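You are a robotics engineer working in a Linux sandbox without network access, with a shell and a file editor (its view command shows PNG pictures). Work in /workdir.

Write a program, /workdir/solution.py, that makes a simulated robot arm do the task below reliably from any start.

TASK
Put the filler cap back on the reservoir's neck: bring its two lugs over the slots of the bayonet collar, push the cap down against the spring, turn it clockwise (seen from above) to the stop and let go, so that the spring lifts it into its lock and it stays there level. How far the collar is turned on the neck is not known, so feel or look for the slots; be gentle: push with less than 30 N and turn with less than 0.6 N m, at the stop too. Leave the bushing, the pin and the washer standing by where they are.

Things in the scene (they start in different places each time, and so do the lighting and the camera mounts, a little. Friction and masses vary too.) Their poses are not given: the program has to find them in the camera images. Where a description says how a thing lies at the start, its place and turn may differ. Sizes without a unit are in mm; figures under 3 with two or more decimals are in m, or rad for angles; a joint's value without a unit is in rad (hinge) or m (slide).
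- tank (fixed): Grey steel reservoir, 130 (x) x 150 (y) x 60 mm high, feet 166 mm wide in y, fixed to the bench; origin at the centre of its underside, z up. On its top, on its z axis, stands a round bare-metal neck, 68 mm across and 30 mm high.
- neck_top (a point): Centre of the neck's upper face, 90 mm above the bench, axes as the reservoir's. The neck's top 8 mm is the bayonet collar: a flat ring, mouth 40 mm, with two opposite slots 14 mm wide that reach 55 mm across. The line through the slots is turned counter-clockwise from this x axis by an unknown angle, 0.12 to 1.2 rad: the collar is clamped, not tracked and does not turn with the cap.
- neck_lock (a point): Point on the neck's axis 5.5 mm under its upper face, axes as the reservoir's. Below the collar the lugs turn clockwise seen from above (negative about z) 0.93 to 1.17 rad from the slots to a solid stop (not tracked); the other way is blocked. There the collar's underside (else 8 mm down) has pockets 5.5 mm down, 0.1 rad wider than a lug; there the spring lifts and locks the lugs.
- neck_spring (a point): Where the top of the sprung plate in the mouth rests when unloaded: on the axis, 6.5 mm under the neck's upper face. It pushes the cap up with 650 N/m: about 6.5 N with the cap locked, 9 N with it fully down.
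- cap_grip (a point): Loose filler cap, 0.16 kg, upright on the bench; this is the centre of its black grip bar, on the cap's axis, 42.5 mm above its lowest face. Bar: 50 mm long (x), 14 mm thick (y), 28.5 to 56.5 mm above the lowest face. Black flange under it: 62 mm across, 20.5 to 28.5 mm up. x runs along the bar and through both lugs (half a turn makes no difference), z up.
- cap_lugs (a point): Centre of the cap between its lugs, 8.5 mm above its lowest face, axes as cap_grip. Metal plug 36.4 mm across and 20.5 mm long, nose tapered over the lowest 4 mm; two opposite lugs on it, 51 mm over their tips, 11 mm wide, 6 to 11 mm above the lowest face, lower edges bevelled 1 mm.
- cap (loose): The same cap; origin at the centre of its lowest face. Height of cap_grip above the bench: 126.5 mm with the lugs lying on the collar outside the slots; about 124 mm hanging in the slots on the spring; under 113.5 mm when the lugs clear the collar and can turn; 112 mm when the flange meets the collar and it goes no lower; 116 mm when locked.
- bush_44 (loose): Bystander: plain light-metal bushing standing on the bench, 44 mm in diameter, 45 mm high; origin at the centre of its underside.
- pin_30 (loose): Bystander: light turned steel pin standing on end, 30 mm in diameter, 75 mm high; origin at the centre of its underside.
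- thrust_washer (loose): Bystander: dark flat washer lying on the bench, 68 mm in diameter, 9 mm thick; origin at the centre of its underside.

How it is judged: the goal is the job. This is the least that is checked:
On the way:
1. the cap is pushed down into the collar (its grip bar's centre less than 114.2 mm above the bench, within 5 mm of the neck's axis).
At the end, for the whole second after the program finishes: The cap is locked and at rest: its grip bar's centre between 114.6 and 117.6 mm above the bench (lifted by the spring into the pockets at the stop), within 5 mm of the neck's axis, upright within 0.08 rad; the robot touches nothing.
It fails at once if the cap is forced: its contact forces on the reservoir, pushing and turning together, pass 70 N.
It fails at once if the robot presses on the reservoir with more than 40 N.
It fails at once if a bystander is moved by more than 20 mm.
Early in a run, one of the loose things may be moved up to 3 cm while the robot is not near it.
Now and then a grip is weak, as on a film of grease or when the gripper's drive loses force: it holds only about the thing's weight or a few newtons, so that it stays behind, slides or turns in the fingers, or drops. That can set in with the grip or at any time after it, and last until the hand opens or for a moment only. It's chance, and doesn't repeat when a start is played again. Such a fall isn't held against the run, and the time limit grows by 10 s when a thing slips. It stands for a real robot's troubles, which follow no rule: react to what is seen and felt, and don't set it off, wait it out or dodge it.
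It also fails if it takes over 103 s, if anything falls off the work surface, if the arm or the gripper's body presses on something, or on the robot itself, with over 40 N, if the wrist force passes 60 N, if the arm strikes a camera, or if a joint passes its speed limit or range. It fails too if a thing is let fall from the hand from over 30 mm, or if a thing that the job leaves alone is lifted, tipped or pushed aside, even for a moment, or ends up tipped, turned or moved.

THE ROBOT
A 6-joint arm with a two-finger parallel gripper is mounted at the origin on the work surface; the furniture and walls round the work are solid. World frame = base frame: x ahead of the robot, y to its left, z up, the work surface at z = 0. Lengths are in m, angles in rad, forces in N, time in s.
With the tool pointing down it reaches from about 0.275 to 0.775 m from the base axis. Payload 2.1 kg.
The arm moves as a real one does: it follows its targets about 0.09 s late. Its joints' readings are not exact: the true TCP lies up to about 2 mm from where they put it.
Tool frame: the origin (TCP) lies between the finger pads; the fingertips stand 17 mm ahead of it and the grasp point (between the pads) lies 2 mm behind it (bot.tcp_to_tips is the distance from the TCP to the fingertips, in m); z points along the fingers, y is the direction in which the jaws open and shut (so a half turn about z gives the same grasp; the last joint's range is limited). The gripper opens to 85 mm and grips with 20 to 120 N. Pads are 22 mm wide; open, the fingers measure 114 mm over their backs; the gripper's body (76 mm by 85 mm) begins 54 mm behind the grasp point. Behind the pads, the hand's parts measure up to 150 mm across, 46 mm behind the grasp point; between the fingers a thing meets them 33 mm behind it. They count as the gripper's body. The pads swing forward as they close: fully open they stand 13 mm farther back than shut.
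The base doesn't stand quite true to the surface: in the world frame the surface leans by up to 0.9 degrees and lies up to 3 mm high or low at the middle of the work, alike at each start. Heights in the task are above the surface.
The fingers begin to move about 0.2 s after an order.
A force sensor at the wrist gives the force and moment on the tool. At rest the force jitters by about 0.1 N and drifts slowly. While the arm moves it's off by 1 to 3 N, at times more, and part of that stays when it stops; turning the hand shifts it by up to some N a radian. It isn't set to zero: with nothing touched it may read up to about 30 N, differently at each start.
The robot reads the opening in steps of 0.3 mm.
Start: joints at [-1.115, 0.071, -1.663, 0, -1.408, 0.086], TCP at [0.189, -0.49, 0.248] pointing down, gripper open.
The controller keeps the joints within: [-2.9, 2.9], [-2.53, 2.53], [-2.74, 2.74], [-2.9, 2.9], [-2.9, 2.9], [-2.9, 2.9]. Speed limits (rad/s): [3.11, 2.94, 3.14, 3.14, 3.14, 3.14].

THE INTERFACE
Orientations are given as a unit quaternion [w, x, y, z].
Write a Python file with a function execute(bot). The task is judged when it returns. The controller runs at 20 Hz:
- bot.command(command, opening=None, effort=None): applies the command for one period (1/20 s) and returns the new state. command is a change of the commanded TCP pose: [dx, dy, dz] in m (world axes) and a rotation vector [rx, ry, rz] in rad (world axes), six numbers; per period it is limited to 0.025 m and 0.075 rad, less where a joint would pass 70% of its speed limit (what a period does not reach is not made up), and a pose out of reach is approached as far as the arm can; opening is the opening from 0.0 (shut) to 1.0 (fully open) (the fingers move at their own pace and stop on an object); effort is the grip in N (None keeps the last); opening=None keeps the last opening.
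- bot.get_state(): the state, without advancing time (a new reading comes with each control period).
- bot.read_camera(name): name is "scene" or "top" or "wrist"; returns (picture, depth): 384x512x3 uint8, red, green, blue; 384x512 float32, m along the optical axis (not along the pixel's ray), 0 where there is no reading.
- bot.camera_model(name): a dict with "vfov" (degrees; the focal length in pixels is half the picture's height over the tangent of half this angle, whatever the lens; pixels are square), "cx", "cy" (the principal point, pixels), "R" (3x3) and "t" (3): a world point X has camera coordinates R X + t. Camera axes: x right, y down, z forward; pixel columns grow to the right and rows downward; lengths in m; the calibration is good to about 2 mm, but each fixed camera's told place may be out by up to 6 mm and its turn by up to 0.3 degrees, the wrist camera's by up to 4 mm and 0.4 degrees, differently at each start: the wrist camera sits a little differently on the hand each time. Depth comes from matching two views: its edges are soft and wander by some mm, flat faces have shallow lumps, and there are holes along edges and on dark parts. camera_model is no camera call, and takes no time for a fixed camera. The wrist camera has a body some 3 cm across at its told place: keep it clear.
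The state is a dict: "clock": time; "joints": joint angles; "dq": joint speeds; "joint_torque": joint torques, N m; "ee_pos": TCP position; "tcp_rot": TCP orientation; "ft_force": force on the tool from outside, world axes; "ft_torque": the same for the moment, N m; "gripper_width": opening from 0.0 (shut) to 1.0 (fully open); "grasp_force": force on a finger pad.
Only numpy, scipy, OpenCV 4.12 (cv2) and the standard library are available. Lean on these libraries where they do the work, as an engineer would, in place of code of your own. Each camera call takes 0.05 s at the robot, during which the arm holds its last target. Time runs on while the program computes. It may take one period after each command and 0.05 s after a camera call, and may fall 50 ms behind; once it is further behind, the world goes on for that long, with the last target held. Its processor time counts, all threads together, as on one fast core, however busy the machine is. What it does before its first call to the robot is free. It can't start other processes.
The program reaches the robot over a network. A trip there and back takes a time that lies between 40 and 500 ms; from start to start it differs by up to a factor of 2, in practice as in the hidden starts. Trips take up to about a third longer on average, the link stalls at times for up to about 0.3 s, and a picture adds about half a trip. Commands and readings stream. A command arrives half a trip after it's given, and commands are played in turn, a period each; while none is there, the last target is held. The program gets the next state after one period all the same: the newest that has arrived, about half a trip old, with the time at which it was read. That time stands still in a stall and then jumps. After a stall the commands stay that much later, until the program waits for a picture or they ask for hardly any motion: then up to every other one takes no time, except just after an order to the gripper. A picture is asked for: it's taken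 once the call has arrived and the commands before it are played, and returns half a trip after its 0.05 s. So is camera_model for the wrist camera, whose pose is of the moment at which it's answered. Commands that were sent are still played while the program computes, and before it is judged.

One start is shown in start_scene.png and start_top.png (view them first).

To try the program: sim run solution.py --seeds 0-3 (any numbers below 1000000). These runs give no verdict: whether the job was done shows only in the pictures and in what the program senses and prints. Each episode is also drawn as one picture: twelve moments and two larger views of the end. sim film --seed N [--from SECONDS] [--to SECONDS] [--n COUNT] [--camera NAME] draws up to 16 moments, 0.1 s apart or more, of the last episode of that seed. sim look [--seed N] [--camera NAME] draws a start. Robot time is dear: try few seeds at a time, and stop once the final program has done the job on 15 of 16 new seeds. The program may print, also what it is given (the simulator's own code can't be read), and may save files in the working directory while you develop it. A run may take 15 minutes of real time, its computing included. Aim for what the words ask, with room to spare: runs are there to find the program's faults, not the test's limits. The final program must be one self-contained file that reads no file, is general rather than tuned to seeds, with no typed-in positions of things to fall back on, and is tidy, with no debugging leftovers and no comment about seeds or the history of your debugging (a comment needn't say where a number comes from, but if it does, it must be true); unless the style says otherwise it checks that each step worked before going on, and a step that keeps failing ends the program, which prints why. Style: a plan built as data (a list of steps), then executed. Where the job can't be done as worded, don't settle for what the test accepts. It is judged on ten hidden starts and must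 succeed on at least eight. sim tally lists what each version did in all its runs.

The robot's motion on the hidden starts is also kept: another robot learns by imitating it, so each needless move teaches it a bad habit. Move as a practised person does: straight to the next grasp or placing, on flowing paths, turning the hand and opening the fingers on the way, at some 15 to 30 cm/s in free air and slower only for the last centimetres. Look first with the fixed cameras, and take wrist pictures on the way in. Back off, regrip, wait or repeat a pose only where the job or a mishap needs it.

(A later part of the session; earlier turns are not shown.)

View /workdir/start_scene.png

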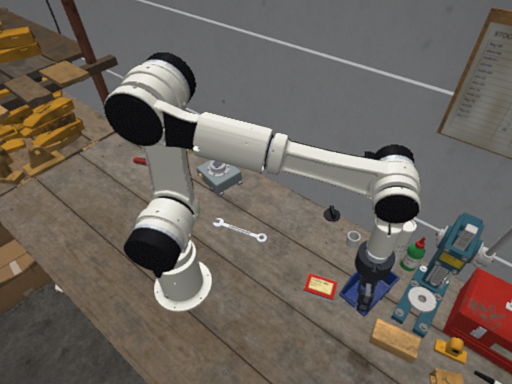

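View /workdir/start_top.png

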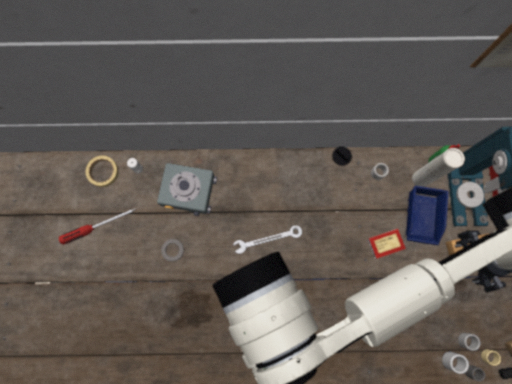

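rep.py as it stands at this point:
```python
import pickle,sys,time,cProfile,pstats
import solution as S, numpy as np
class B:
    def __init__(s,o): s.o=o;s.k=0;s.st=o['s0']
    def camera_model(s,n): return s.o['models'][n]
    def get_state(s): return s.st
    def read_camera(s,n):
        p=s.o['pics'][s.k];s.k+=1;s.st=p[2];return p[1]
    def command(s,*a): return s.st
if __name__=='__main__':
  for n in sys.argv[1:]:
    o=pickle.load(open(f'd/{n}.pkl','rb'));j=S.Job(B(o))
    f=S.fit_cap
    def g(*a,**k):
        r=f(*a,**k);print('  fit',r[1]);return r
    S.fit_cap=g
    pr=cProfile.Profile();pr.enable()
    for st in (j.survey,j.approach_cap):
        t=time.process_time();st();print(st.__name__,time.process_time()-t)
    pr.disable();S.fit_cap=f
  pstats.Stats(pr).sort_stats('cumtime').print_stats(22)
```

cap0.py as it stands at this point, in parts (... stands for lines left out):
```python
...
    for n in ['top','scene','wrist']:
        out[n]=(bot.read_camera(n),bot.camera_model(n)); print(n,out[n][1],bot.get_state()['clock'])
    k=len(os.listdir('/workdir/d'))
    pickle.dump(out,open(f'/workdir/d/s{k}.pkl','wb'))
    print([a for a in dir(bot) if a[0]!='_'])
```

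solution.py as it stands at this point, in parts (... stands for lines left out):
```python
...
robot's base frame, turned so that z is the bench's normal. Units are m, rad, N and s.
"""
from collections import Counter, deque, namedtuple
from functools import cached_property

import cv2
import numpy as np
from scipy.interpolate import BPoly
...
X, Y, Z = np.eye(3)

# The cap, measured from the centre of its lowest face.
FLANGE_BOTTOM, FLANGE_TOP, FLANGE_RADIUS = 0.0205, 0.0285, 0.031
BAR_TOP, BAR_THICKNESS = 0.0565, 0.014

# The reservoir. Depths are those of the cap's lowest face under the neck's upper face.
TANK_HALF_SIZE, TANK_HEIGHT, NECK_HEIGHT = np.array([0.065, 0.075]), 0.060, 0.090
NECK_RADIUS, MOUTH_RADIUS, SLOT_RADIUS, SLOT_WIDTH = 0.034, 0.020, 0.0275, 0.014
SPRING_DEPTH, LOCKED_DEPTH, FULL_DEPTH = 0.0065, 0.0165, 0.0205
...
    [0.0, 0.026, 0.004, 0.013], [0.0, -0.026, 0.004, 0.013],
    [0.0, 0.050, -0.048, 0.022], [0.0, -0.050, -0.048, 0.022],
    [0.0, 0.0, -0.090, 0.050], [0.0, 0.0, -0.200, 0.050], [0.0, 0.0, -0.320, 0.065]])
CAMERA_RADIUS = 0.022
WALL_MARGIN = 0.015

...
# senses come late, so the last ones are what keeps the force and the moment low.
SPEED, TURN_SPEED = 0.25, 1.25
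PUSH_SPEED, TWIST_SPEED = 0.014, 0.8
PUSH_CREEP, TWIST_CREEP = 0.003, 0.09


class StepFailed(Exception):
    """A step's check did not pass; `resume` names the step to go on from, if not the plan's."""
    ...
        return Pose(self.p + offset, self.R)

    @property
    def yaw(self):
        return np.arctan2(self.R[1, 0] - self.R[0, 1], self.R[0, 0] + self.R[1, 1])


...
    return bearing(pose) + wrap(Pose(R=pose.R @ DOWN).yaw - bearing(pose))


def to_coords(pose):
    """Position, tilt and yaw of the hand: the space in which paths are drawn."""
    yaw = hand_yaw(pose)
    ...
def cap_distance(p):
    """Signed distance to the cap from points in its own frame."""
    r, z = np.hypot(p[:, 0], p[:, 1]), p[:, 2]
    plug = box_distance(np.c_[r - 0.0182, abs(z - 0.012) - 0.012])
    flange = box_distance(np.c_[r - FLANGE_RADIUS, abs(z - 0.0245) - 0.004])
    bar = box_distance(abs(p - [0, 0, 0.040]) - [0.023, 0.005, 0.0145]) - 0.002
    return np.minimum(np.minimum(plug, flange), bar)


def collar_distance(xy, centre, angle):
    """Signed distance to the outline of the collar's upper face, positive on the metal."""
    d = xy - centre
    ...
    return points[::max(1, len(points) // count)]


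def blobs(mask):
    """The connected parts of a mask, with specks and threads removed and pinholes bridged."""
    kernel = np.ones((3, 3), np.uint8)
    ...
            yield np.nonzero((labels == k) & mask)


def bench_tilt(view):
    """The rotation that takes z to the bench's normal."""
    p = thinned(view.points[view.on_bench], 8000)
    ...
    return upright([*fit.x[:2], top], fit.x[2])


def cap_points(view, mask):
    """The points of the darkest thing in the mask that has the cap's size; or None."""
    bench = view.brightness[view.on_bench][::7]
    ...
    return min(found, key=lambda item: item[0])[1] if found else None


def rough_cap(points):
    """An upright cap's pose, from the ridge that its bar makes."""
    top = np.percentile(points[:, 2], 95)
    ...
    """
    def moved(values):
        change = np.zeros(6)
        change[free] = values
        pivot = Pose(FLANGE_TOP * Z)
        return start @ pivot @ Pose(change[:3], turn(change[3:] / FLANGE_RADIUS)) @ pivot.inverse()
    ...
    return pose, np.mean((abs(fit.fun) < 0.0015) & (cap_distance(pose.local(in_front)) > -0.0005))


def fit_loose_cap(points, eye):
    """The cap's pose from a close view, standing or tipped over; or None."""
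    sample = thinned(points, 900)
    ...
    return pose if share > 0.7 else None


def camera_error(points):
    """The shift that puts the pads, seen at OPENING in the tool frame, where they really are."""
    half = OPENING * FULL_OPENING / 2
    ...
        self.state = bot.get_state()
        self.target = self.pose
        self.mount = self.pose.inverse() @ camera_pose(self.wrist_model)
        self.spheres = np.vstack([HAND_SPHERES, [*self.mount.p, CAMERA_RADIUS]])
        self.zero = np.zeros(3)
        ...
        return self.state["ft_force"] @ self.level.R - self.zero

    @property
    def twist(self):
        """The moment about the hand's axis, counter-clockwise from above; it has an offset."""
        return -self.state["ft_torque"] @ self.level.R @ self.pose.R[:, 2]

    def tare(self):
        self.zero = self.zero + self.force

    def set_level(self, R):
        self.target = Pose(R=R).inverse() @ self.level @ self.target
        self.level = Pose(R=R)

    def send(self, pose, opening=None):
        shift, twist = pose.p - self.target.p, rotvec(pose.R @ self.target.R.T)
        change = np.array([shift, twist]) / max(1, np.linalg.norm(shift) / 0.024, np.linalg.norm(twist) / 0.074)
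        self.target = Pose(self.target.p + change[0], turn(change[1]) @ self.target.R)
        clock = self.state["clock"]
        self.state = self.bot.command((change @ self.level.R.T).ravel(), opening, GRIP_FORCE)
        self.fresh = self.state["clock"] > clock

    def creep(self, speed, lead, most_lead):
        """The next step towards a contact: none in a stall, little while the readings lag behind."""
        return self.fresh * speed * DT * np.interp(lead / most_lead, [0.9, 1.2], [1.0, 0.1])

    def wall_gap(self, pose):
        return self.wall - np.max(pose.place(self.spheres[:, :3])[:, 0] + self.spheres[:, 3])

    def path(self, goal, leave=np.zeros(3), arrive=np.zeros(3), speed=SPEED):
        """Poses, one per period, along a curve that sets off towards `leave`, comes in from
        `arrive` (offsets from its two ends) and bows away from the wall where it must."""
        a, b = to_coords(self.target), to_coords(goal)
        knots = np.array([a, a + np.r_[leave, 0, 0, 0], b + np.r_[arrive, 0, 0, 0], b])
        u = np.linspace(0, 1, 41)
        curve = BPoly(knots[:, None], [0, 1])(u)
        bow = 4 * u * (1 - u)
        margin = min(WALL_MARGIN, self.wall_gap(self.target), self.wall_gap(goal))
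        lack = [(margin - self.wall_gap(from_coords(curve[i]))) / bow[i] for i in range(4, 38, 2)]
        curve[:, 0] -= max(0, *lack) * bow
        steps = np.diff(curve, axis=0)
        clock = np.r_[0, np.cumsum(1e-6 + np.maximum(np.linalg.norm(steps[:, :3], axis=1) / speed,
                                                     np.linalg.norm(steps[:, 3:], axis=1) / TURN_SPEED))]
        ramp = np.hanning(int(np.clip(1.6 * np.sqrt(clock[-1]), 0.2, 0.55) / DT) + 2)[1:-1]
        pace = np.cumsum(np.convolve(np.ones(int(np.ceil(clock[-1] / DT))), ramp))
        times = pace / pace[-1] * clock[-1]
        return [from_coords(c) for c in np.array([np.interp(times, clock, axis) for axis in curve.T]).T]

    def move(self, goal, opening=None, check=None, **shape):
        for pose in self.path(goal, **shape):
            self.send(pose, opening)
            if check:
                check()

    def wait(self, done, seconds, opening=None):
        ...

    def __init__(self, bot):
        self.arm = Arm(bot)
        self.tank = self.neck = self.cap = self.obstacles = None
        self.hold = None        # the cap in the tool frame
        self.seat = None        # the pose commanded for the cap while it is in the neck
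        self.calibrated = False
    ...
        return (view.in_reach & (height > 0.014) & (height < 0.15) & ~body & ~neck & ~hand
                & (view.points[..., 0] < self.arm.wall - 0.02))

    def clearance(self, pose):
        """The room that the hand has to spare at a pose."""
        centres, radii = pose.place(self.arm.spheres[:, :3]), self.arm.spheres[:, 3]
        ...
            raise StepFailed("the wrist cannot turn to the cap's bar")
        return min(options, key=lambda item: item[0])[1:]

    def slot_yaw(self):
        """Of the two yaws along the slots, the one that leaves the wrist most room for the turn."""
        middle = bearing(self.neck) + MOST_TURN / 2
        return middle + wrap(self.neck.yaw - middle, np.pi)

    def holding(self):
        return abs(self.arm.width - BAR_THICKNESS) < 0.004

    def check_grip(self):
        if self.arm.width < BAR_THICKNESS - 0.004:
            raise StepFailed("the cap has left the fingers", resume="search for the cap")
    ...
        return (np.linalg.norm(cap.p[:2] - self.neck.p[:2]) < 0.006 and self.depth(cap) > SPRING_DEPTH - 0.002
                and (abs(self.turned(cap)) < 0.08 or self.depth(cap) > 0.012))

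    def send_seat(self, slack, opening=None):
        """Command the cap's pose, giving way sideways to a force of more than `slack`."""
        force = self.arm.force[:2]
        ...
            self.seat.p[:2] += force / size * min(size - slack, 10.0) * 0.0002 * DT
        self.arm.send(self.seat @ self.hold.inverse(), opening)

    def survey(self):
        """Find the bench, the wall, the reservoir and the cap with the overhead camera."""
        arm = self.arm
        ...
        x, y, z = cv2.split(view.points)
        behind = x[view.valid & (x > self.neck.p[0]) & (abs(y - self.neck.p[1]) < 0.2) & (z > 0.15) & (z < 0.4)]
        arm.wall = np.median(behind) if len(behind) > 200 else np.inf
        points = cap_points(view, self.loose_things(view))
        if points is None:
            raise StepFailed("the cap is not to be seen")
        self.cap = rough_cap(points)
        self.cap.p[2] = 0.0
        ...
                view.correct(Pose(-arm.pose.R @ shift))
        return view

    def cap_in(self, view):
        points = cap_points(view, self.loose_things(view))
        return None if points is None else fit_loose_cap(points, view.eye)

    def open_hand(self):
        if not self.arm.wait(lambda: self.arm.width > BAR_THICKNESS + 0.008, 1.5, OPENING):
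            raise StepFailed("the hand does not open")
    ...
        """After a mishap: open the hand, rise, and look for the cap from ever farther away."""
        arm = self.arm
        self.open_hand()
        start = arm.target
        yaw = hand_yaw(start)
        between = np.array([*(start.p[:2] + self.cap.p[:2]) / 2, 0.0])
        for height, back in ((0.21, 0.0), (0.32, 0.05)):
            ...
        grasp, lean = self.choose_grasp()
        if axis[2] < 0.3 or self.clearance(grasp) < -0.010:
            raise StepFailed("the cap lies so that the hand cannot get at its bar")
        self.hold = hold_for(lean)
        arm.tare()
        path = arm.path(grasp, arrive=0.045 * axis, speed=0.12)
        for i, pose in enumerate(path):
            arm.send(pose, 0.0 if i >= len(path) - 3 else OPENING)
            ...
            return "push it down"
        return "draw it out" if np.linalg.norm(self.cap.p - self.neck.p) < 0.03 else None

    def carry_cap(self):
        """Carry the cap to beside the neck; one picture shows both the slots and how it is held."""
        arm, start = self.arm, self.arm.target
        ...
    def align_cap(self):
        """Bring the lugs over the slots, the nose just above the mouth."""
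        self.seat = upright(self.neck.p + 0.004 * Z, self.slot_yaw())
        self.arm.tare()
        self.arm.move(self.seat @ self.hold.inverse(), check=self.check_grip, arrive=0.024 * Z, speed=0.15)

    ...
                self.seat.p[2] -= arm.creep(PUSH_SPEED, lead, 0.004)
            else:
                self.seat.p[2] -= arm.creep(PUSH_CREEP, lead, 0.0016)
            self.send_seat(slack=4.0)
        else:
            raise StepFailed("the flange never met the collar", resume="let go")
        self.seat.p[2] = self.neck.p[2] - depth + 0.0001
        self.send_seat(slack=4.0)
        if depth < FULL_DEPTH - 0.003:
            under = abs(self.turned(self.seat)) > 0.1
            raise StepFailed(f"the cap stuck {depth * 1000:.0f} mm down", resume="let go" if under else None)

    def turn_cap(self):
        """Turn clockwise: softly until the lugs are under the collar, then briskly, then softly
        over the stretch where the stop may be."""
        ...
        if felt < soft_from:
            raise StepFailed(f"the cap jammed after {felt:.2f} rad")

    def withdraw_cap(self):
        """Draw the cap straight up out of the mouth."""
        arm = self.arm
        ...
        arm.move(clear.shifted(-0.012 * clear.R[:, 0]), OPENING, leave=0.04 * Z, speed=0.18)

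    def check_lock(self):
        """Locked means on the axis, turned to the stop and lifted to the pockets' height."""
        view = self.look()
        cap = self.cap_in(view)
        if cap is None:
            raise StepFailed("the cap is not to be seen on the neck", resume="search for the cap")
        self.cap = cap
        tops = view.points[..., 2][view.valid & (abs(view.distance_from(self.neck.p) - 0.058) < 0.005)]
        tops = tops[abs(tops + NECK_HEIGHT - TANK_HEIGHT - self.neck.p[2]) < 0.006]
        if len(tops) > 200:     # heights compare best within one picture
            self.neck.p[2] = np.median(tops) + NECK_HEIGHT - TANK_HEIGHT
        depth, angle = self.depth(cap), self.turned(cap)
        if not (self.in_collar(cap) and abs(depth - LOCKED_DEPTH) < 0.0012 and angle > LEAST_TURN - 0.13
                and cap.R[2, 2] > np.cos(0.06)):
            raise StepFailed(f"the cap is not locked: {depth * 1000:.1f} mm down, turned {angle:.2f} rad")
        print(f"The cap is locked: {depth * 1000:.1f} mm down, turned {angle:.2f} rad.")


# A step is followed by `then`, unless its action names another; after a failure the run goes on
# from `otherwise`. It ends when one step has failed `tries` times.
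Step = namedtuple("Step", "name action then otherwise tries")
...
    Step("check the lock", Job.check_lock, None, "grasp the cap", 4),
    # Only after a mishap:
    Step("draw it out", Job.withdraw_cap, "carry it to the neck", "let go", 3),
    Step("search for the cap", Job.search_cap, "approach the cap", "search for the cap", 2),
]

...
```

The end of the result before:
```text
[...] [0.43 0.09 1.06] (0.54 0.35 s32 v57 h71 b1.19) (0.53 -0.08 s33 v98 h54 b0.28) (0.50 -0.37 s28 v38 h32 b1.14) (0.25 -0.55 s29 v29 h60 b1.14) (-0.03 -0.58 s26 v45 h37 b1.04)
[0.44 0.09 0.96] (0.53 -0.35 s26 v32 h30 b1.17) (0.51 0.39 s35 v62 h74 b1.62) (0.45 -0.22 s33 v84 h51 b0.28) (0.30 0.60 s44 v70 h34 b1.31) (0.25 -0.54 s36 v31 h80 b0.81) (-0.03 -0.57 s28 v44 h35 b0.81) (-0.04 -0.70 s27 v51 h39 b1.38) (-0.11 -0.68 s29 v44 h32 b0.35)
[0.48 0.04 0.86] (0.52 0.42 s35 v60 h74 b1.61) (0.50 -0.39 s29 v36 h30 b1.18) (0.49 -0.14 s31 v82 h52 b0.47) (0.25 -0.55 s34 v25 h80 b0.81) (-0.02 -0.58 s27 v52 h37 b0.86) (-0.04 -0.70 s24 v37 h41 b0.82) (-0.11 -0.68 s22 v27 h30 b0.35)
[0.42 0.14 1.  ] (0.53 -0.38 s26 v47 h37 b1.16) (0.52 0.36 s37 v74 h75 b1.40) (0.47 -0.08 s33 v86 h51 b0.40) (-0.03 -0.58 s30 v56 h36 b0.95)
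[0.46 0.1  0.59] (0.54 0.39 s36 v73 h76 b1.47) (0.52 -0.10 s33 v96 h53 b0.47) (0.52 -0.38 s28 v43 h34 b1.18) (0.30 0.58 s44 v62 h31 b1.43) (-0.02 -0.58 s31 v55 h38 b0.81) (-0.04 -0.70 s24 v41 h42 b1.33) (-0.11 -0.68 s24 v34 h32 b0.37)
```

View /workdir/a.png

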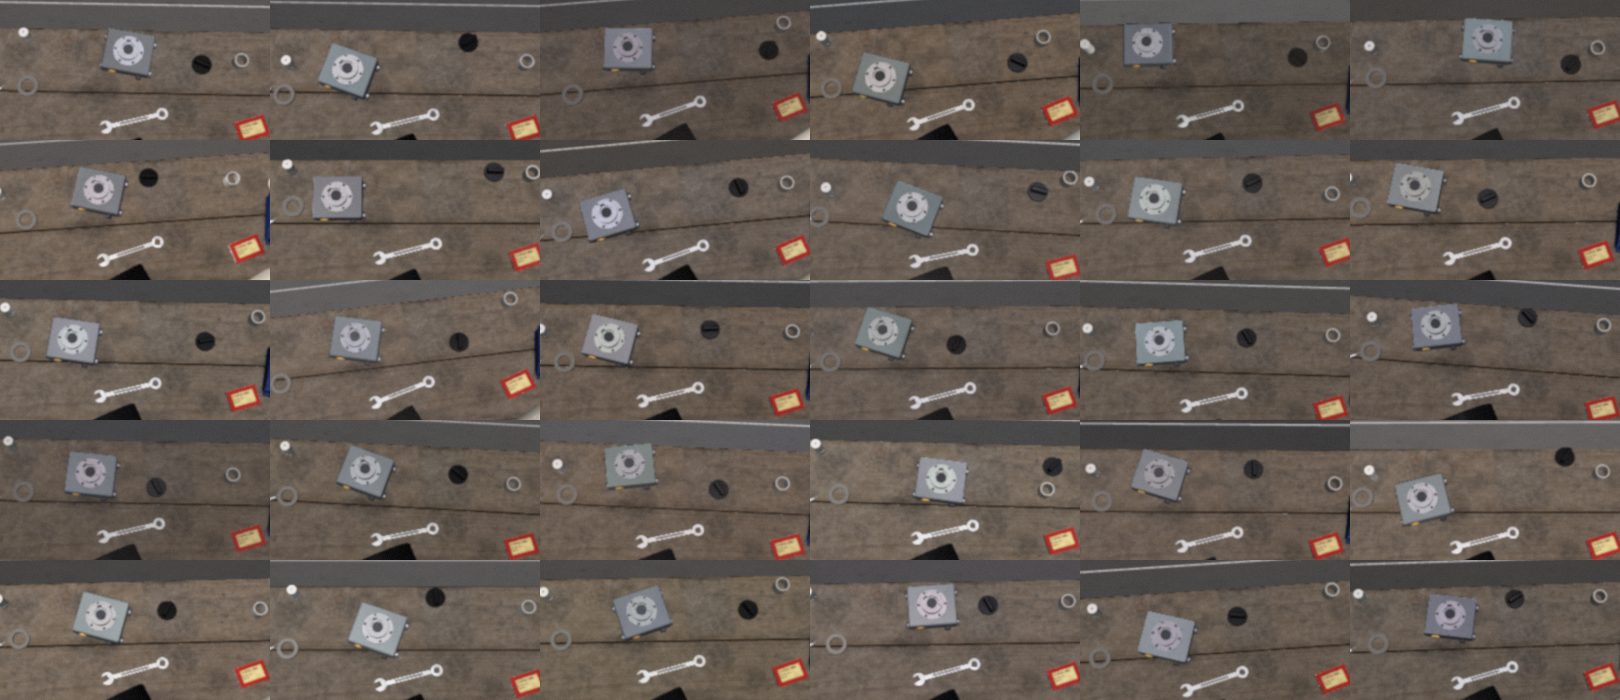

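```bash
cd /workdir; python3 - <<'E'
s=open('solution.py').read()
def rep(a,b):
    global s
    assert s.count(a)==1,a
    s=s.replace(a,b)
def between(a,b,new):
    global s
    i=s.index(a);j=s.index(b,i) if b else len(s)
    s=s[:i]+new+s[j:]
rep("from functools import cached_property\n","from functools import cached_property\nfrom itertools import product\n")
between("FLANGE_BOTTOM, FLANGE_TOP","\n# The reservoir.",'''FLANGE_MIDDLE, FLANGE_TOP, FLANGE_RADIUS = 0.0245, 0.0285, 0.031
BAR_TOP, BAR_LENGTH, BAR_THICKNESS = 0.0565, 0.050, 0.014
PLUG_RADIUS, LUG_HEIGHT, LUG_RADIUS = 0.0182, 0.0085, 0.023     # the lugs bear at LUG_RADIUS
''')
between("TIP_GAP =","CAMERA_RADIUS",'''PALM, WRIST = -0.035, -0.32
TIP_GAP = 0.0015                                         # left between fingertips and flange
YAW_RANGE = 2.7
HAND_SPHERES = np.array([                                # x, y, z, radius
    [0.0, 0.052, -0.048, 0.022], [0.0, -0.052, -0.048, 0.022], [0.0, 0.0, -0.090, 0.050],
    [0.0, 0.0, -0.145, 0.050], [0.0, 0.0, -0.220, 0.050], [0.0, 0.0, WRIST, 0.070]])
''')
rep('''    @property
    def yaw(self):''','''    @property
    def tilt(self):
        return np.arccos(np.clip(self.R[2, 2], -1, 1))

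    @property
    def yaw(self):''')
rep('''def to_coords(pose):''','''def hand_tilt(pose):
    return np.pi - pose.tilt


def comfortable(pose):
    """Whether the arm can take the pose well within its joints' ranges, its wrist bent."""
    outwards = pose.R[:2, 2] @ pose.p[:2] / np.linalg.norm(pose.p[:2])
    return (abs(hand_yaw(pose) - bearing(pose)) < YAW_RANGE - 0.8 * hand_tilt(pose)
            and outwards < 0.45 and 0.27 < np.linalg.norm(pose.place(WRIST * Z)[:2]) < 0.74)


def to_coords(pose):''')
between("    plug = box_distance","def collar_distance",'''    plug = box_distance(np.c_[r - PLUG_RADIUS, abs(z - 0.012) - 0.012])
    lugs = box_distance(abs(p - LUG_HEIGHT * Z) - [0.0255, 0.0055, 0.0025])
    flange = box_distance(np.c_[r - FLANGE_RADIUS, abs(z - FLANGE_MIDDLE) - 0.004])
    bar = box_distance(abs(p - 0.040 * Z) - [0.023, 0.005, 0.0145]) - 0.002
    return np.minimum.reduce([plug, lugs, flange, bar])


def tank_distance(p):
    """Signed distance to the reservoir from points in its own frame."""
    body = box_distance(abs(p) - [*TANK_HALF_SIZE, TANK_HEIGHT])
    return np.minimum(body, box_distance(np.c_[np.hypot(p[:, 0], p[:, 1]) - NECK_RADIUS, p[:, 2] - NECK_HEIGHT]))


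''')
between("def blobs(mask)","def bench_tilt",'''def blobs(mask, holes=False):
    """The connected parts of a mask, without specks and threads; they may join across `holes`."""
    kernel = np.ones((3, 3), np.uint8)
    solid = cv2.morphologyEx((mask | holes).astype(np.uint8), cv2.MORPH_CLOSE, kernel)
    labels = cv2.connectedComponents(cv2.morphologyEx(solid, cv2.MORPH_OPEN, kernel))[1]
    rows, cols = np.nonzero(mask)
    labels = labels[rows, cols]
    for k in np.flatnonzero(np.bincount(labels) >= 50):
        if k:
            yield rows[labels == k], cols[labels == k]


''')
between("def cap_points","def rough_cap",'''def cap_points(view, mask, near):
    """The points of the dark thing in the mask that is most like the cap; or None."""
    bench = view.brightness[view.on_bench][::7]
    bench = np.median(bench) if len(bench) else 120
    dark = view.brightness < 0.85 * bench
    found = []
    for blob in blobs(mask & dark, holes=dark & ~view.valid):
        p = view.points[blob].astype(float)
        middle = np.median(p, axis=0)
        spread = np.percentile(np.linalg.norm(p - middle, axis=1), 90)
        area = np.sum(view.pixel_size[blob] ** 2)
        height = np.percentile(p[:, 2], 95) - view.floor
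        if 0.016 < spread < 0.044 and area > 0.0006 and height > 0.040:
            found.append((np.median(view.brightness[blob]) / bench + abs(np.log(area / 0.003)) / 2
                          + np.linalg.norm(middle[:2] - near[:2]) / 0.5, p))
    return min(found, key=lambda item: item[0])[1] if found else None


''')
between("def fit_loose_cap","def camera_error",'''def fit_loose_cap(view, mask, near):
    """The cap's pose from a close view, standing or toppled; or None."""
    dark = cap_points(view, mask, near)
    if dark is None:
        return None
    pose, share = fit_cap(thinned(dark, 900), view.eye, rough_cap(dark), [0, 1, 2, 5])
    if share > 0.8:
        return fit_cap(thinned(dark, 900), view.eye, pose, range(6), steps=4)[0]
    middle = dark.mean(axis=0)
    points = view.points[mask & (view.distance_from(middle) < 0.045)].astype(float)
    for tilt in (0.8, 2.2):
        tries = []
        for heading, roll in product(np.arange(6) * np.pi / 3, np.arange(3) * np.pi / 3):
            R = turn(heading * Z) @ turn(tilt * Y) @ turn(roll * Z)
            start = Pose(middle - R @ (FLANGE_TOP * Z) - 0.010 * Z, R)
            tries.append(fit_cap(thinned(points, 150), view.eye, start, range(6), steps=12))
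        best = max(tries, key=lambda item: item[1])[0]
        pose, share = fit_cap(thinned(points, 900), view.eye, best, range(6))
        if share > 0.68:
            return pose
    return None


''')
rep("        change[free] = values","        change[list(free)] = values")
rep('''    def path(self, goal, leave=np.zeros(3), arrive=np.zeros(3), speed=SPEED):''','''    def path(self, goal, leave=np.zeros(3), arrive=np.zeros(3), speed=SPEED, start=None):''')
rep("        a, b = to_coords(self.target), to_coords(goal)\n","        start = start or self.target\n        a, b = to_coords(start), to_coords(goal)\n")
rep("self.wall_gap(self.target), self.wall_gap(goal))","self.wall_gap(start), self.wall_gap(goal))")
between("    @property\n    def twist","    def tare",'''    @property
    def moment(self):
        return self.state["ft_torque"] @ self.level.R

''')
rep("self.cap = self.obstacles = None","self.cap = None\n        self.clutter = None     # a search tree of the points of all other things")
rep("        self.hold = None        # the cap in","        self.free_spot = None   # where the cap stood at first\n        self.hold = None        # the cap in")
between("    def clearance","    def slot_yaw",'''    def room(self, points):
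        """The distances from points to the reservoir or the nearest other thing."""
        tank = upright([*self.tank.p[:2], 0], self.tank.yaw)
        return np.minimum(self.clutter.query(points)[0], tank_distance(tank.local(points)))

    def clearance(self, pose, opening=OPENING):
        """The room that the hand has to spare at a pose."""
        finger = opening * FULL_OPENING / 2 + 0.005
        spheres = np.vstack([self.arm.spheres, [0, finger, 0, 0.012], [0, -finger, 0, 0.012]])
        centres = pose.place(spheres[:, :3])
        things = np.minimum(self.room(centres), centres[:, 2]) - spheres[:, 3]
        return min(things.min() - 0.005, self.arm.wall_gap(pose) - WALL_MARGIN)

    def note_cap(self, cap):
        self.cap = cap
        points = self.clutter.data
        own = np.linalg.norm(points[:, :2] - cap.place(FLANGE_TOP * Z)[:2], axis=1) < FLANGE_RADIUS + 0.012
        if own.any():
            self.clutter = cKDTree(points[~own])

    def toppled(self):
        return self.cap.tilt > 0.45

    def choose_grasp(self):
        """The hand's pose on the bar that has room and needs the least turning and leaning."""
        cap = self.cap if self.cap.tilt > 0.08 else upright(self.cap.p, self.cap.yaw)
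        options = []
        for flip, lean in product((0, np.pi), (0, 0.06, 0.12, 0.18, 0.24, 0.30, 0.38, -0.12, -0.24)):
            pose = cap @ upright([0, 0, 0], flip) @ hold_for(lean).inverse()
            yaw, spare = hand_yaw(pose), self.clearance(pose)
            if comfortable(pose) and spare > -0.008:
                cost = (0.5 * abs(yaw - hand_yaw(self.arm.target)) + abs(yaw - self.slot_yaw())
                        + abs(lean) + 3 * hand_tilt(pose) - 200 * min(0, spare))
                options.append((cost, pose, lean))
        if not options:
            raise StepFailed("there is no room for the hand at the cap's bar")
        return min(options, key=lambda item: item[0])[1:]

    def choose_pinch(self):
        """For a toppled cap: the hand's pose across the flange, and the way from there to where
        the cap is set down standing, or as nearly so as one turn of the hand allows."""
        cap = self.cap
        centre, heading = cap.place(FLANGE_MIDDLE * Z), np.arctan2(cap.R[1, 2], cap.R[0, 2])
        lying = Pose(centre, turn(heading * Z) @ turn(cap.tilt * Y))
        corners = cap.place(np.array([[x * BAR_LENGTH / 2, y * BAR_THICKNESS / 2, BAR_TOP]
                                      for x, y in product((-1, 1), repeat=2)]))
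        spots = np.array([centre + share * (self.free_spot - centre) - back * X
                          for share, back in product((0, 0.3, 0.6, 1), (0.01, 0.05))])
        spots[:, 2] = FLANGE_MIDDLE
        spots = spots[self.room(spots) > FLANGE_RADIUS + 0.022][:4]
        options = []
        for flip, lean in product((0, np.pi), (0.4, 0.2, 0.0, -0.2)):
            R = turn(heading * Z) @ turn(lean * Y) @ turn(flip * Z) @ DOWN
            ahead = max(0.0, np.max((centre - corners) @ R[:, 2]) + PALM + 0.002)
            pinch = Pose(centre - ahead * R[:, 2], R)
            spare = self.clearance(pinch, 1.0)
            if not comfortable(pinch) or spare < -0.004:
                continue
            left = max(0.0, cap.tilt - lean - 0.95)
            height = max(FLANGE_MIDDLE * np.cos(left) + PLUG_RADIUS * np.sin(left),
                         FLANGE_RADIUS * np.sin(left) + 0.004) + 0.003
            for spot, swing in product(spots, np.arange(-3, 4) * np.pi / 5):
                put = Pose([*spot[:2], height], turn((heading + swing) * Z) @ turn(left * Y)) @ lying.inverse() @ pinch
                if comfortable(put) and self.clearance(put, 1.0) > 0:
                    cost = (0.3 * abs(hand_yaw(pinch) - hand_yaw(self.arm.target)) - 200 * min(0, spare)
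                            + abs(hand_yaw(put) - hand_yaw(pinch)) + 5 * np.linalg.norm(spot - centre)
                            + hand_tilt(put) + 4 * left)
                    options.append((cost, pinch, put))
        for _, pinch, put in sorted(options, key=lambda item: item[0])[:15]:
            way = self.arm.path(put, leave=0.04 * Z, arrive=(0.04 + 2 * max(0, centre[2] - 0.04)) * Z,
                                speed=0.12, start=pinch)
            if min(self.clearance(pose, 0.75) for pose in way[::2]) > -0.004:
                return pinch, way
        raise StepFailed("there is no room for the hand at the toppled cap")

''')
between("        points = cap_points(view, self.loose_things(view))\n        if points is None:\n            raise","    def look",'''        loose = self.loose_things(view)
        points = cap_points(view, loose, self.neck.p)
        if points is None:
            raise StepFailed("the cap is not to be seen")
        self.clutter = cKDTree(view.points[loose][::2] - view.floor * Z)
        cap = rough_cap(points)
        self.free_spot = np.array([*cap.p[:2], 0.0])
        self.note_cap(upright(self.free_spot, cap.yaw))

''')
between("    def cap_in","    def open_hand",'''    def find_cap(self, view):
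        cap = fit_loose_cap(view, self.loose_things(view), self.arm.pose.p)
        if cap is not None:
            self.note_cap(cap)
        return cap is not None

''')
between("        start = arm.target\n        yaw = hand_yaw(start)","        self.hold = hold_for(lean)",'''        place, yaw = arm.pose.p, hand_yaw(arm.target)
        for height, back in ((0.21, 0.03), (0.32, 0.07)):
            look = from_coords([*place[:2], height, 0, 0, yaw])
            look = look.shifted(-back * look.R[:, 0])
            look = look.shifted(min(0, arm.wall_gap(look) - WALL_MARGIN) * X)
            arm.move(look, OPENING, leave=0.05 * Z)
            if self.find_cap(self.look()):
                return
        for name in ("top", "scene"):
            view = arm.fixed_view(name)
            points = cap_points(view, self.loose_things(view), place)
            if points is not None:
                cap = rough_cap(points)
                self.note_cap(cap.shifted(-view.floor * Z))
                return
        raise StepFailed("no camera finds the cap")

    def approach_cap(self):
        """Go to just short of the grasp and measure the cap from there."""
        arm = self.arm
        self.open_hand()
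        if self.toppled():
            pinch, _ = self.choose_pinch()
            look, opening = pinch.shifted(0.085 * Z), 1.0
        else:
            grasp, _ = self.choose_grasp()
            look, opening = grasp.shifted(0.055 * Z - 0.02 * grasp.R[:, 0]), OPENING
        climb = max(0.0, look.p[2] - arm.target.p[2])
        arm.move(look, opening, leave=climb * Z, arrive=0.2 * np.linalg.norm(look.p - arm.target.p) * Z)
        if not self.find_cap(self.look()):
            raise StepFailed("the cap is not where it was")
        return "stand it up" if self.toppled() else None

    def reach_in(self, goal, opening, axis):
        """Come in along an axis and shut the hand on arrival; stop short if the fingers meet anything."""
        arm = self.arm
        arm.tare()
        path = arm.path(goal, arrive=0.045 * axis, speed=0.12)
        for i, pose in enumerate(path):
            arm.send(pose, 0.0 if i >= len(path) - 3 else opening)
            if arm.force @ axis > 10:
                arm.move(arm.pose.shifted(0.01 * axis), opening)
                raise StepFailed("the fingers met something on the way down")

    def await_grip(self, width):
        arm = self.arm
        if not arm.wait(lambda: abs(arm.width - width) < 0.004 and arm.state["grasp_force"] > 0.5 * GRIP_FORCE, 1.2):
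            raise StepFailed("the fingers did not close firmly on the cap")

    def stand_cap(self):
        """Pinch a toppled cap across its flange, turn it upright and set it down."""
        arm = self.arm
        pinch, way = self.choose_pinch()
        above = pinch.shifted(-0.055 * pinch.R[:, 2])
        arm.move(above, 1.0, speed=0.15)
        self.reach_in(pinch, 1.0, -pinch.R[:, 2])
        try:
            self.await_grip(2 * FLANGE_RADIUS)
            for pose in way:
                arm.send(pose)
                if arm.width < 2 * FLANGE_RADIUS - 0.008 or np.linalg.norm(arm.force) > 20:
                    raise StepFailed("the cap slipped or struck something while being stood up")
        finally:
            arm.wait(lambda: arm.width > 0.078, 1.0, 1.0)
            arm.move(arm.target.shifted(-0.05 * arm.target.R[:, 2] + 0.02 * Z), 1.0)

    def grasp_cap(self):
        """Close on the bar with the fingertips just over the flange."""
        if self.toppled():
            return "approach the cap"
        grasp, lean = self.choose_grasp()
''')
between("        arm.tare()\n        path = arm.path(grasp","    def carry_cap",'''        self.reach_in(grasp, OPENING, self.cap.R[:, 2])
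        self.await_grip(BAR_THICKNESS)
        self.seat = self.arm.target @ self.hold
        if self.in_collar(self.cap):
            return "push it down"
        return "draw it out" if self.cap.p[2] > TANK_HEIGHT - 0.01 else None

''')
between("    def holding","    def check_grip","")
between("    def turn_cap","    def withdraw_cap",'''    def twist(self):
        """The moment on the cap about its own axis, counter-clockwise; it has a drifting offset."""
        hand = self.arm.pose
        lever = hand.R @ self.hold.place(LUG_HEIGHT * Z)
        return (np.cross(lever, self.arm.force) - self.arm.moment) @ hand.R[:, 2]

    def turn_cap(self):
        """Turn clockwise: softly until the lugs are under the collar, then briskly, then softly
        over the stretch where the stop may be, until both lugs bear on it."""
        arm = self.arm
        arm.wait(lambda: arm.force[2] < FULL_SPRING + 4, 0.2)
        recent = deque(maxlen=12)   # angle, moment and sideways force while the cap turned freely
        soft_from, speed = LEAST_TURN - 0.04, 0.0
        while self.turned(self.seat) < MOST_TURN + 0.11:
            self.check_grip()
            angle, felt = self.turned(self.seat), self.turned(self.held_cap())
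            now = np.array([felt, self.twist(), *arm.force[:2]])
            change = now - np.median(recent or [now], axis=0)
            moment, sideways = change[1] - MOMENT_DRIFT * min(abs(change[0]), angle - felt), change[2:]
            at_stop = felt > soft_from - 0.01 and moment > 0.04
            # One lug alone pushes the cap aside; two make a pure couple.
            couple = change[1] - LUG_RADIUS * np.linalg.norm(sideways)
            if moment > (0.25 if at_stop else 0.15) or (at_stop and couple > 0.05):
                break
            if at_stop:
                self.give_way(sideways, 0.5)
                step = arm.creep(TWIST_CREEP / 2, angle - felt, 0.015)
            elif angle < 0.11:
                speed = 1.6 * TWIST_CREEP
                step = arm.creep(speed, angle - felt, 0.045)
            elif angle < soft_from:
                speed = min(speed + 3.0 * DT, TWIST_SPEED, np.sqrt(5.0 * (soft_from - angle)) + TWIST_CREEP / 2)
                step = min(speed * DT, soft_from - angle + 1e-4)
            else:
                step = arm.creep(TWIST_CREEP, angle - felt, 0.023)
            if arm.fresh and not at_stop:
                recent.append(now)
                if arm.force[2] > FULL_SPRING + 4 and felt > 0.01:    # the flange rubs on the collar
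                    self.seat.p[2] += 0.0005 * DT
            self.seat.R = turn(-step * Z) @ self.seat.R
            self.give_way(arm.force[:2], 12.0)
            self.send_seat()
        else:
            raise StepFailed("no stop was felt")
        self.seat.R = turn((angle - felt + 0.003) * Z) @ self.seat.R
        self.send_seat()
        if not at_stop:
            raise StepFailed(f"the cap jammed after {felt:.2f} rad")

''')
between("    def send_seat","    def survey",'''    def give_way(self, force, slack):
        """Shift the cap along a sideways force of more than `slack`."""
        size = np.linalg.norm(force)
        if size > slack and self.arm.fresh:
            self.seat.p[:2] += force / size * min(size - slack, 10.0) * 0.0002 * DT

    def send_seat(self):
        self.arm.send(self.seat @ self.hold.inverse())

''')
rep("""            self.send_seat(slack=4.0)
        else:""","""            self.give_way(arm.force[:2], 4.0)
            self.send_seat()
        else:""")
rep("self.send_seat(slack=4.0)","self.send_seat()")
rep("PUSH_CREEP, TWIST_CREEP = 0.003, 0.09\n","PUSH_CREEP, TWIST_CREEP = 0.003, 0.09\nMOMENT_DRIFT = 1.0      # allowed for in the sensor's reading, per radian turned\n")
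rep('''        cap = self.cap_in(view)
        if cap is None:
            raise StepFailed("the cap is not to be seen on the neck", resume="search for the cap")
        self.cap = cap
''','''        if not self.find_cap(view):
            raise StepFailed("the cap is not to be seen on the neck", resume="search for the cap")
''')
between("        depth, angle = self.depth(cap), self.turned(cap)\n        if not (self.in","# A step is followed",'''        depth, angle, tilt = self.depth(self.cap), self.turned(self.cap), self.cap.tilt
        found = f"{depth * 1000:.1f} mm down, turned {angle:.2f} rad, tilted {tilt:.3f} rad"
        if not (self.in_collar(self.cap) and -0.0012 < depth - LOCKED_DEPTH < 0.0008
                and angle > LEAST_TURN - 0.13 and tilt < 0.025):
            raise StepFailed(f"the cap is not locked: {found}")
        print(f"The cap is locked: {found}.")


''')
rep('''"Locked means on the axis, turned to the stop and lifted to the pockets' height."''','''"Locked means on the axis, turned to the stop, lifted to the pockets' height and level."''')
rep('''    Step("search for the cap"''','''    Step("stand it up", Job.stand_cap, "search for the cap", "search for the cap", 3),
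    Step("search for the cap"''')
open('solution.py','w').write(s)
w=open('wrap.txt').read()
w=w.replace("max(tw[it[0]:it[-1]+10])-tw[min(it[-1]+22,len(tw)-1)]","max(tw[it[-1]-25:it[-1]+10])-tw[min(it[-1]+18,len(tw)-1)]")
open('wrap.txt','w').write(w)
E
cat > t11.py <<'E'
import glob,pickle,time
from solution import *
import solution as S
from rep import B
o=pickle.load(open('d/2d08179b.pkl','rb'))
fs=[pickle.load(open(f,'rb')) for f in sorted(glob.glob('top/*'))]+[pickle.load(open(f'd/s{k}.pkl','rb'))['top'] for k in range(6)]
for x,m in fs:
    j=Job(B(dict(s0=o['s0'],models=dict(wrist=o['models']['wrist'],top=m),pics=[('top',x,o['s0'])])));j.survey();g,l=j.choose_grasp()
    print(np.round([*j.cap.p[:2],j.cap.yaw,hand_yaw(g),l,j.slot_yaw(),j.clearance(g)],3))
j=Job(B(o));j.survey()
for k in range(1,len(o['pics'])):
    t=time.time();ok=j.find_cap(j.look());print(k,ok,np.round(j.cap.p,4),round(j.cap.tilt,3),np.round(j.cap.R[:,2],2),time.time()-t)
    if ok and j.toppled():
        t=time.time()
        try: p,w=j.choose_pinch();print('  ',np.round(to_coords(p),2),np.round(to_coords(w[-1]),2),time.time()-t)
        except StepFailed as e: print(e)
E
python3 t11.py
```

```text
[ 0.457 -0.206  1.378 -1.764  0.     0.082  0.03 ]
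[ 0.52  -0.193  2.176 -0.966  0.     0.822  0.   ]
[ 0.438 -0.317  2.753 -0.389  0.     0.17   0.03 ]
[ 0.421 -0.242  0.984  0.984  0.     0.509  0.03 ]
[ 0.448 -0.281  0.98   0.98   0.     1.141  0.03 ]
[ 0.412 -0.265  2.377 -0.764  0.     0.676  0.03 ]
[ 0.508 -0.08   1.482  1.482  0.     1.438  0.025]
[ 0.526 -0.265  1.502  1.502  0.     0.966  0.003]
[ 0.474 -0.218 -2.694  0.447  0.     0.334  0.03 ]
[ 0.494 -0.277  1.444 -1.698  0.     0.331  0.03 ]
[ 0.49  -0.107  1.955 -1.187  0.     0.798  0.03 ]
[ 0.437 -0.031  2.05  -1.092  0.     0.658  0.03 ]
[ 0.438 -0.238  1.707 -1.434  0.     0.568  0.03 ]
[ 0.412 -0.194  3.022 -0.12   0.     0.212  0.03 ]
[ 0.486 -0.118  1.506  1.506  0.     0.711  0.03 ]
[ 0.442 -0.039  2.589 -0.552  0.     0.429  0.03 ]
[ 0.475 -0.101 -2.617  0.525  0.     0.366  0.03 ]
[ 0.534 -0.114  0.867  0.867  0.     0.108  0.006]
[ 0.417 -0.075 -2.582  0.559  0.     0.659  0.03 ]
[ 0.475 -0.157 -2.475  0.667  0.     0.103  0.03 ]
[ 0.422 -0.142 -2.628  0.514  0.     0.886  0.03 ]
[ 0.491 -0.341  2.176 -0.966  0.     0.041  0.025]
[ 0.506 -0.13  -2.981  0.161  0.06   0.606  0.006]
[ 0.534 -0.245  2.736 -0.405  0.24   0.979  0.   ]
[ 0.471 -0.1    2.642 -0.5    0.     0.093  0.03 ]
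[ 0.529 -0.085 -2.942  0.2    0.18   0.679  0.004]
[ 0.455 -0.228 -2.525  0.617  0.     1.278  0.03 ]
[ 0.487 -0.141 -2.625  0.516  0.     0.912  0.026]
[ 0.472 -0.081  1.418  1.418  0.     0.662  0.03 ]
[ 0.518 -0.103  2.104 -1.037  0.     0.407  0.016]
1 True [ 0.5532 -0.1086 -0.0019] 0.003 [ 0. -0.  1.] 0.04686999320983887
2 True [0.4637 0.0418 0.0111] 0.936 [-0.57  0.57  0.59] 0.322613000869751
there is no room for the hand at the toppled cap
3 True [0.466  0.0433 0.0139] 0.939 [-0.56  0.58  0.59] 0.5816223621368408
there is no room for the hand at the toppled cap
4 True [0.464  0.0438 0.0123] 0.934 [-0.57  0.57  0.59] 0.5094301700592041
there is no room for the hand at the toppled cap
5 True [0.4665 0.044  0.0145] 0.94 [-0.56  0.58  0.59] 0.5228054523468018
there is no room for the hand at the toppled cap
6 True [0.4634 0.0433 0.0119] 0.924 [-0.56  0.57  0.6 ] 0.35648369789123535
there is no room for the hand at the toppled cap
7 True [0.4664 0.0438 0.0145] 0.941 [-0.57  0.58  0.59] 0.4912149906158447
there is no room for the hand at the toppled cap
8 True [0.4641 0.0433 0.012 ] 0.931 [-0.56  0.57  0.6 ] 0.3282201290130615
there is no room for the hand at the toppled cap
9 True [0.4667 0.0439 0.0147] 0.945 [-0.56  0.58  0.59] 0.29581379890441895
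there is no room for the hand at the toppled cap
```

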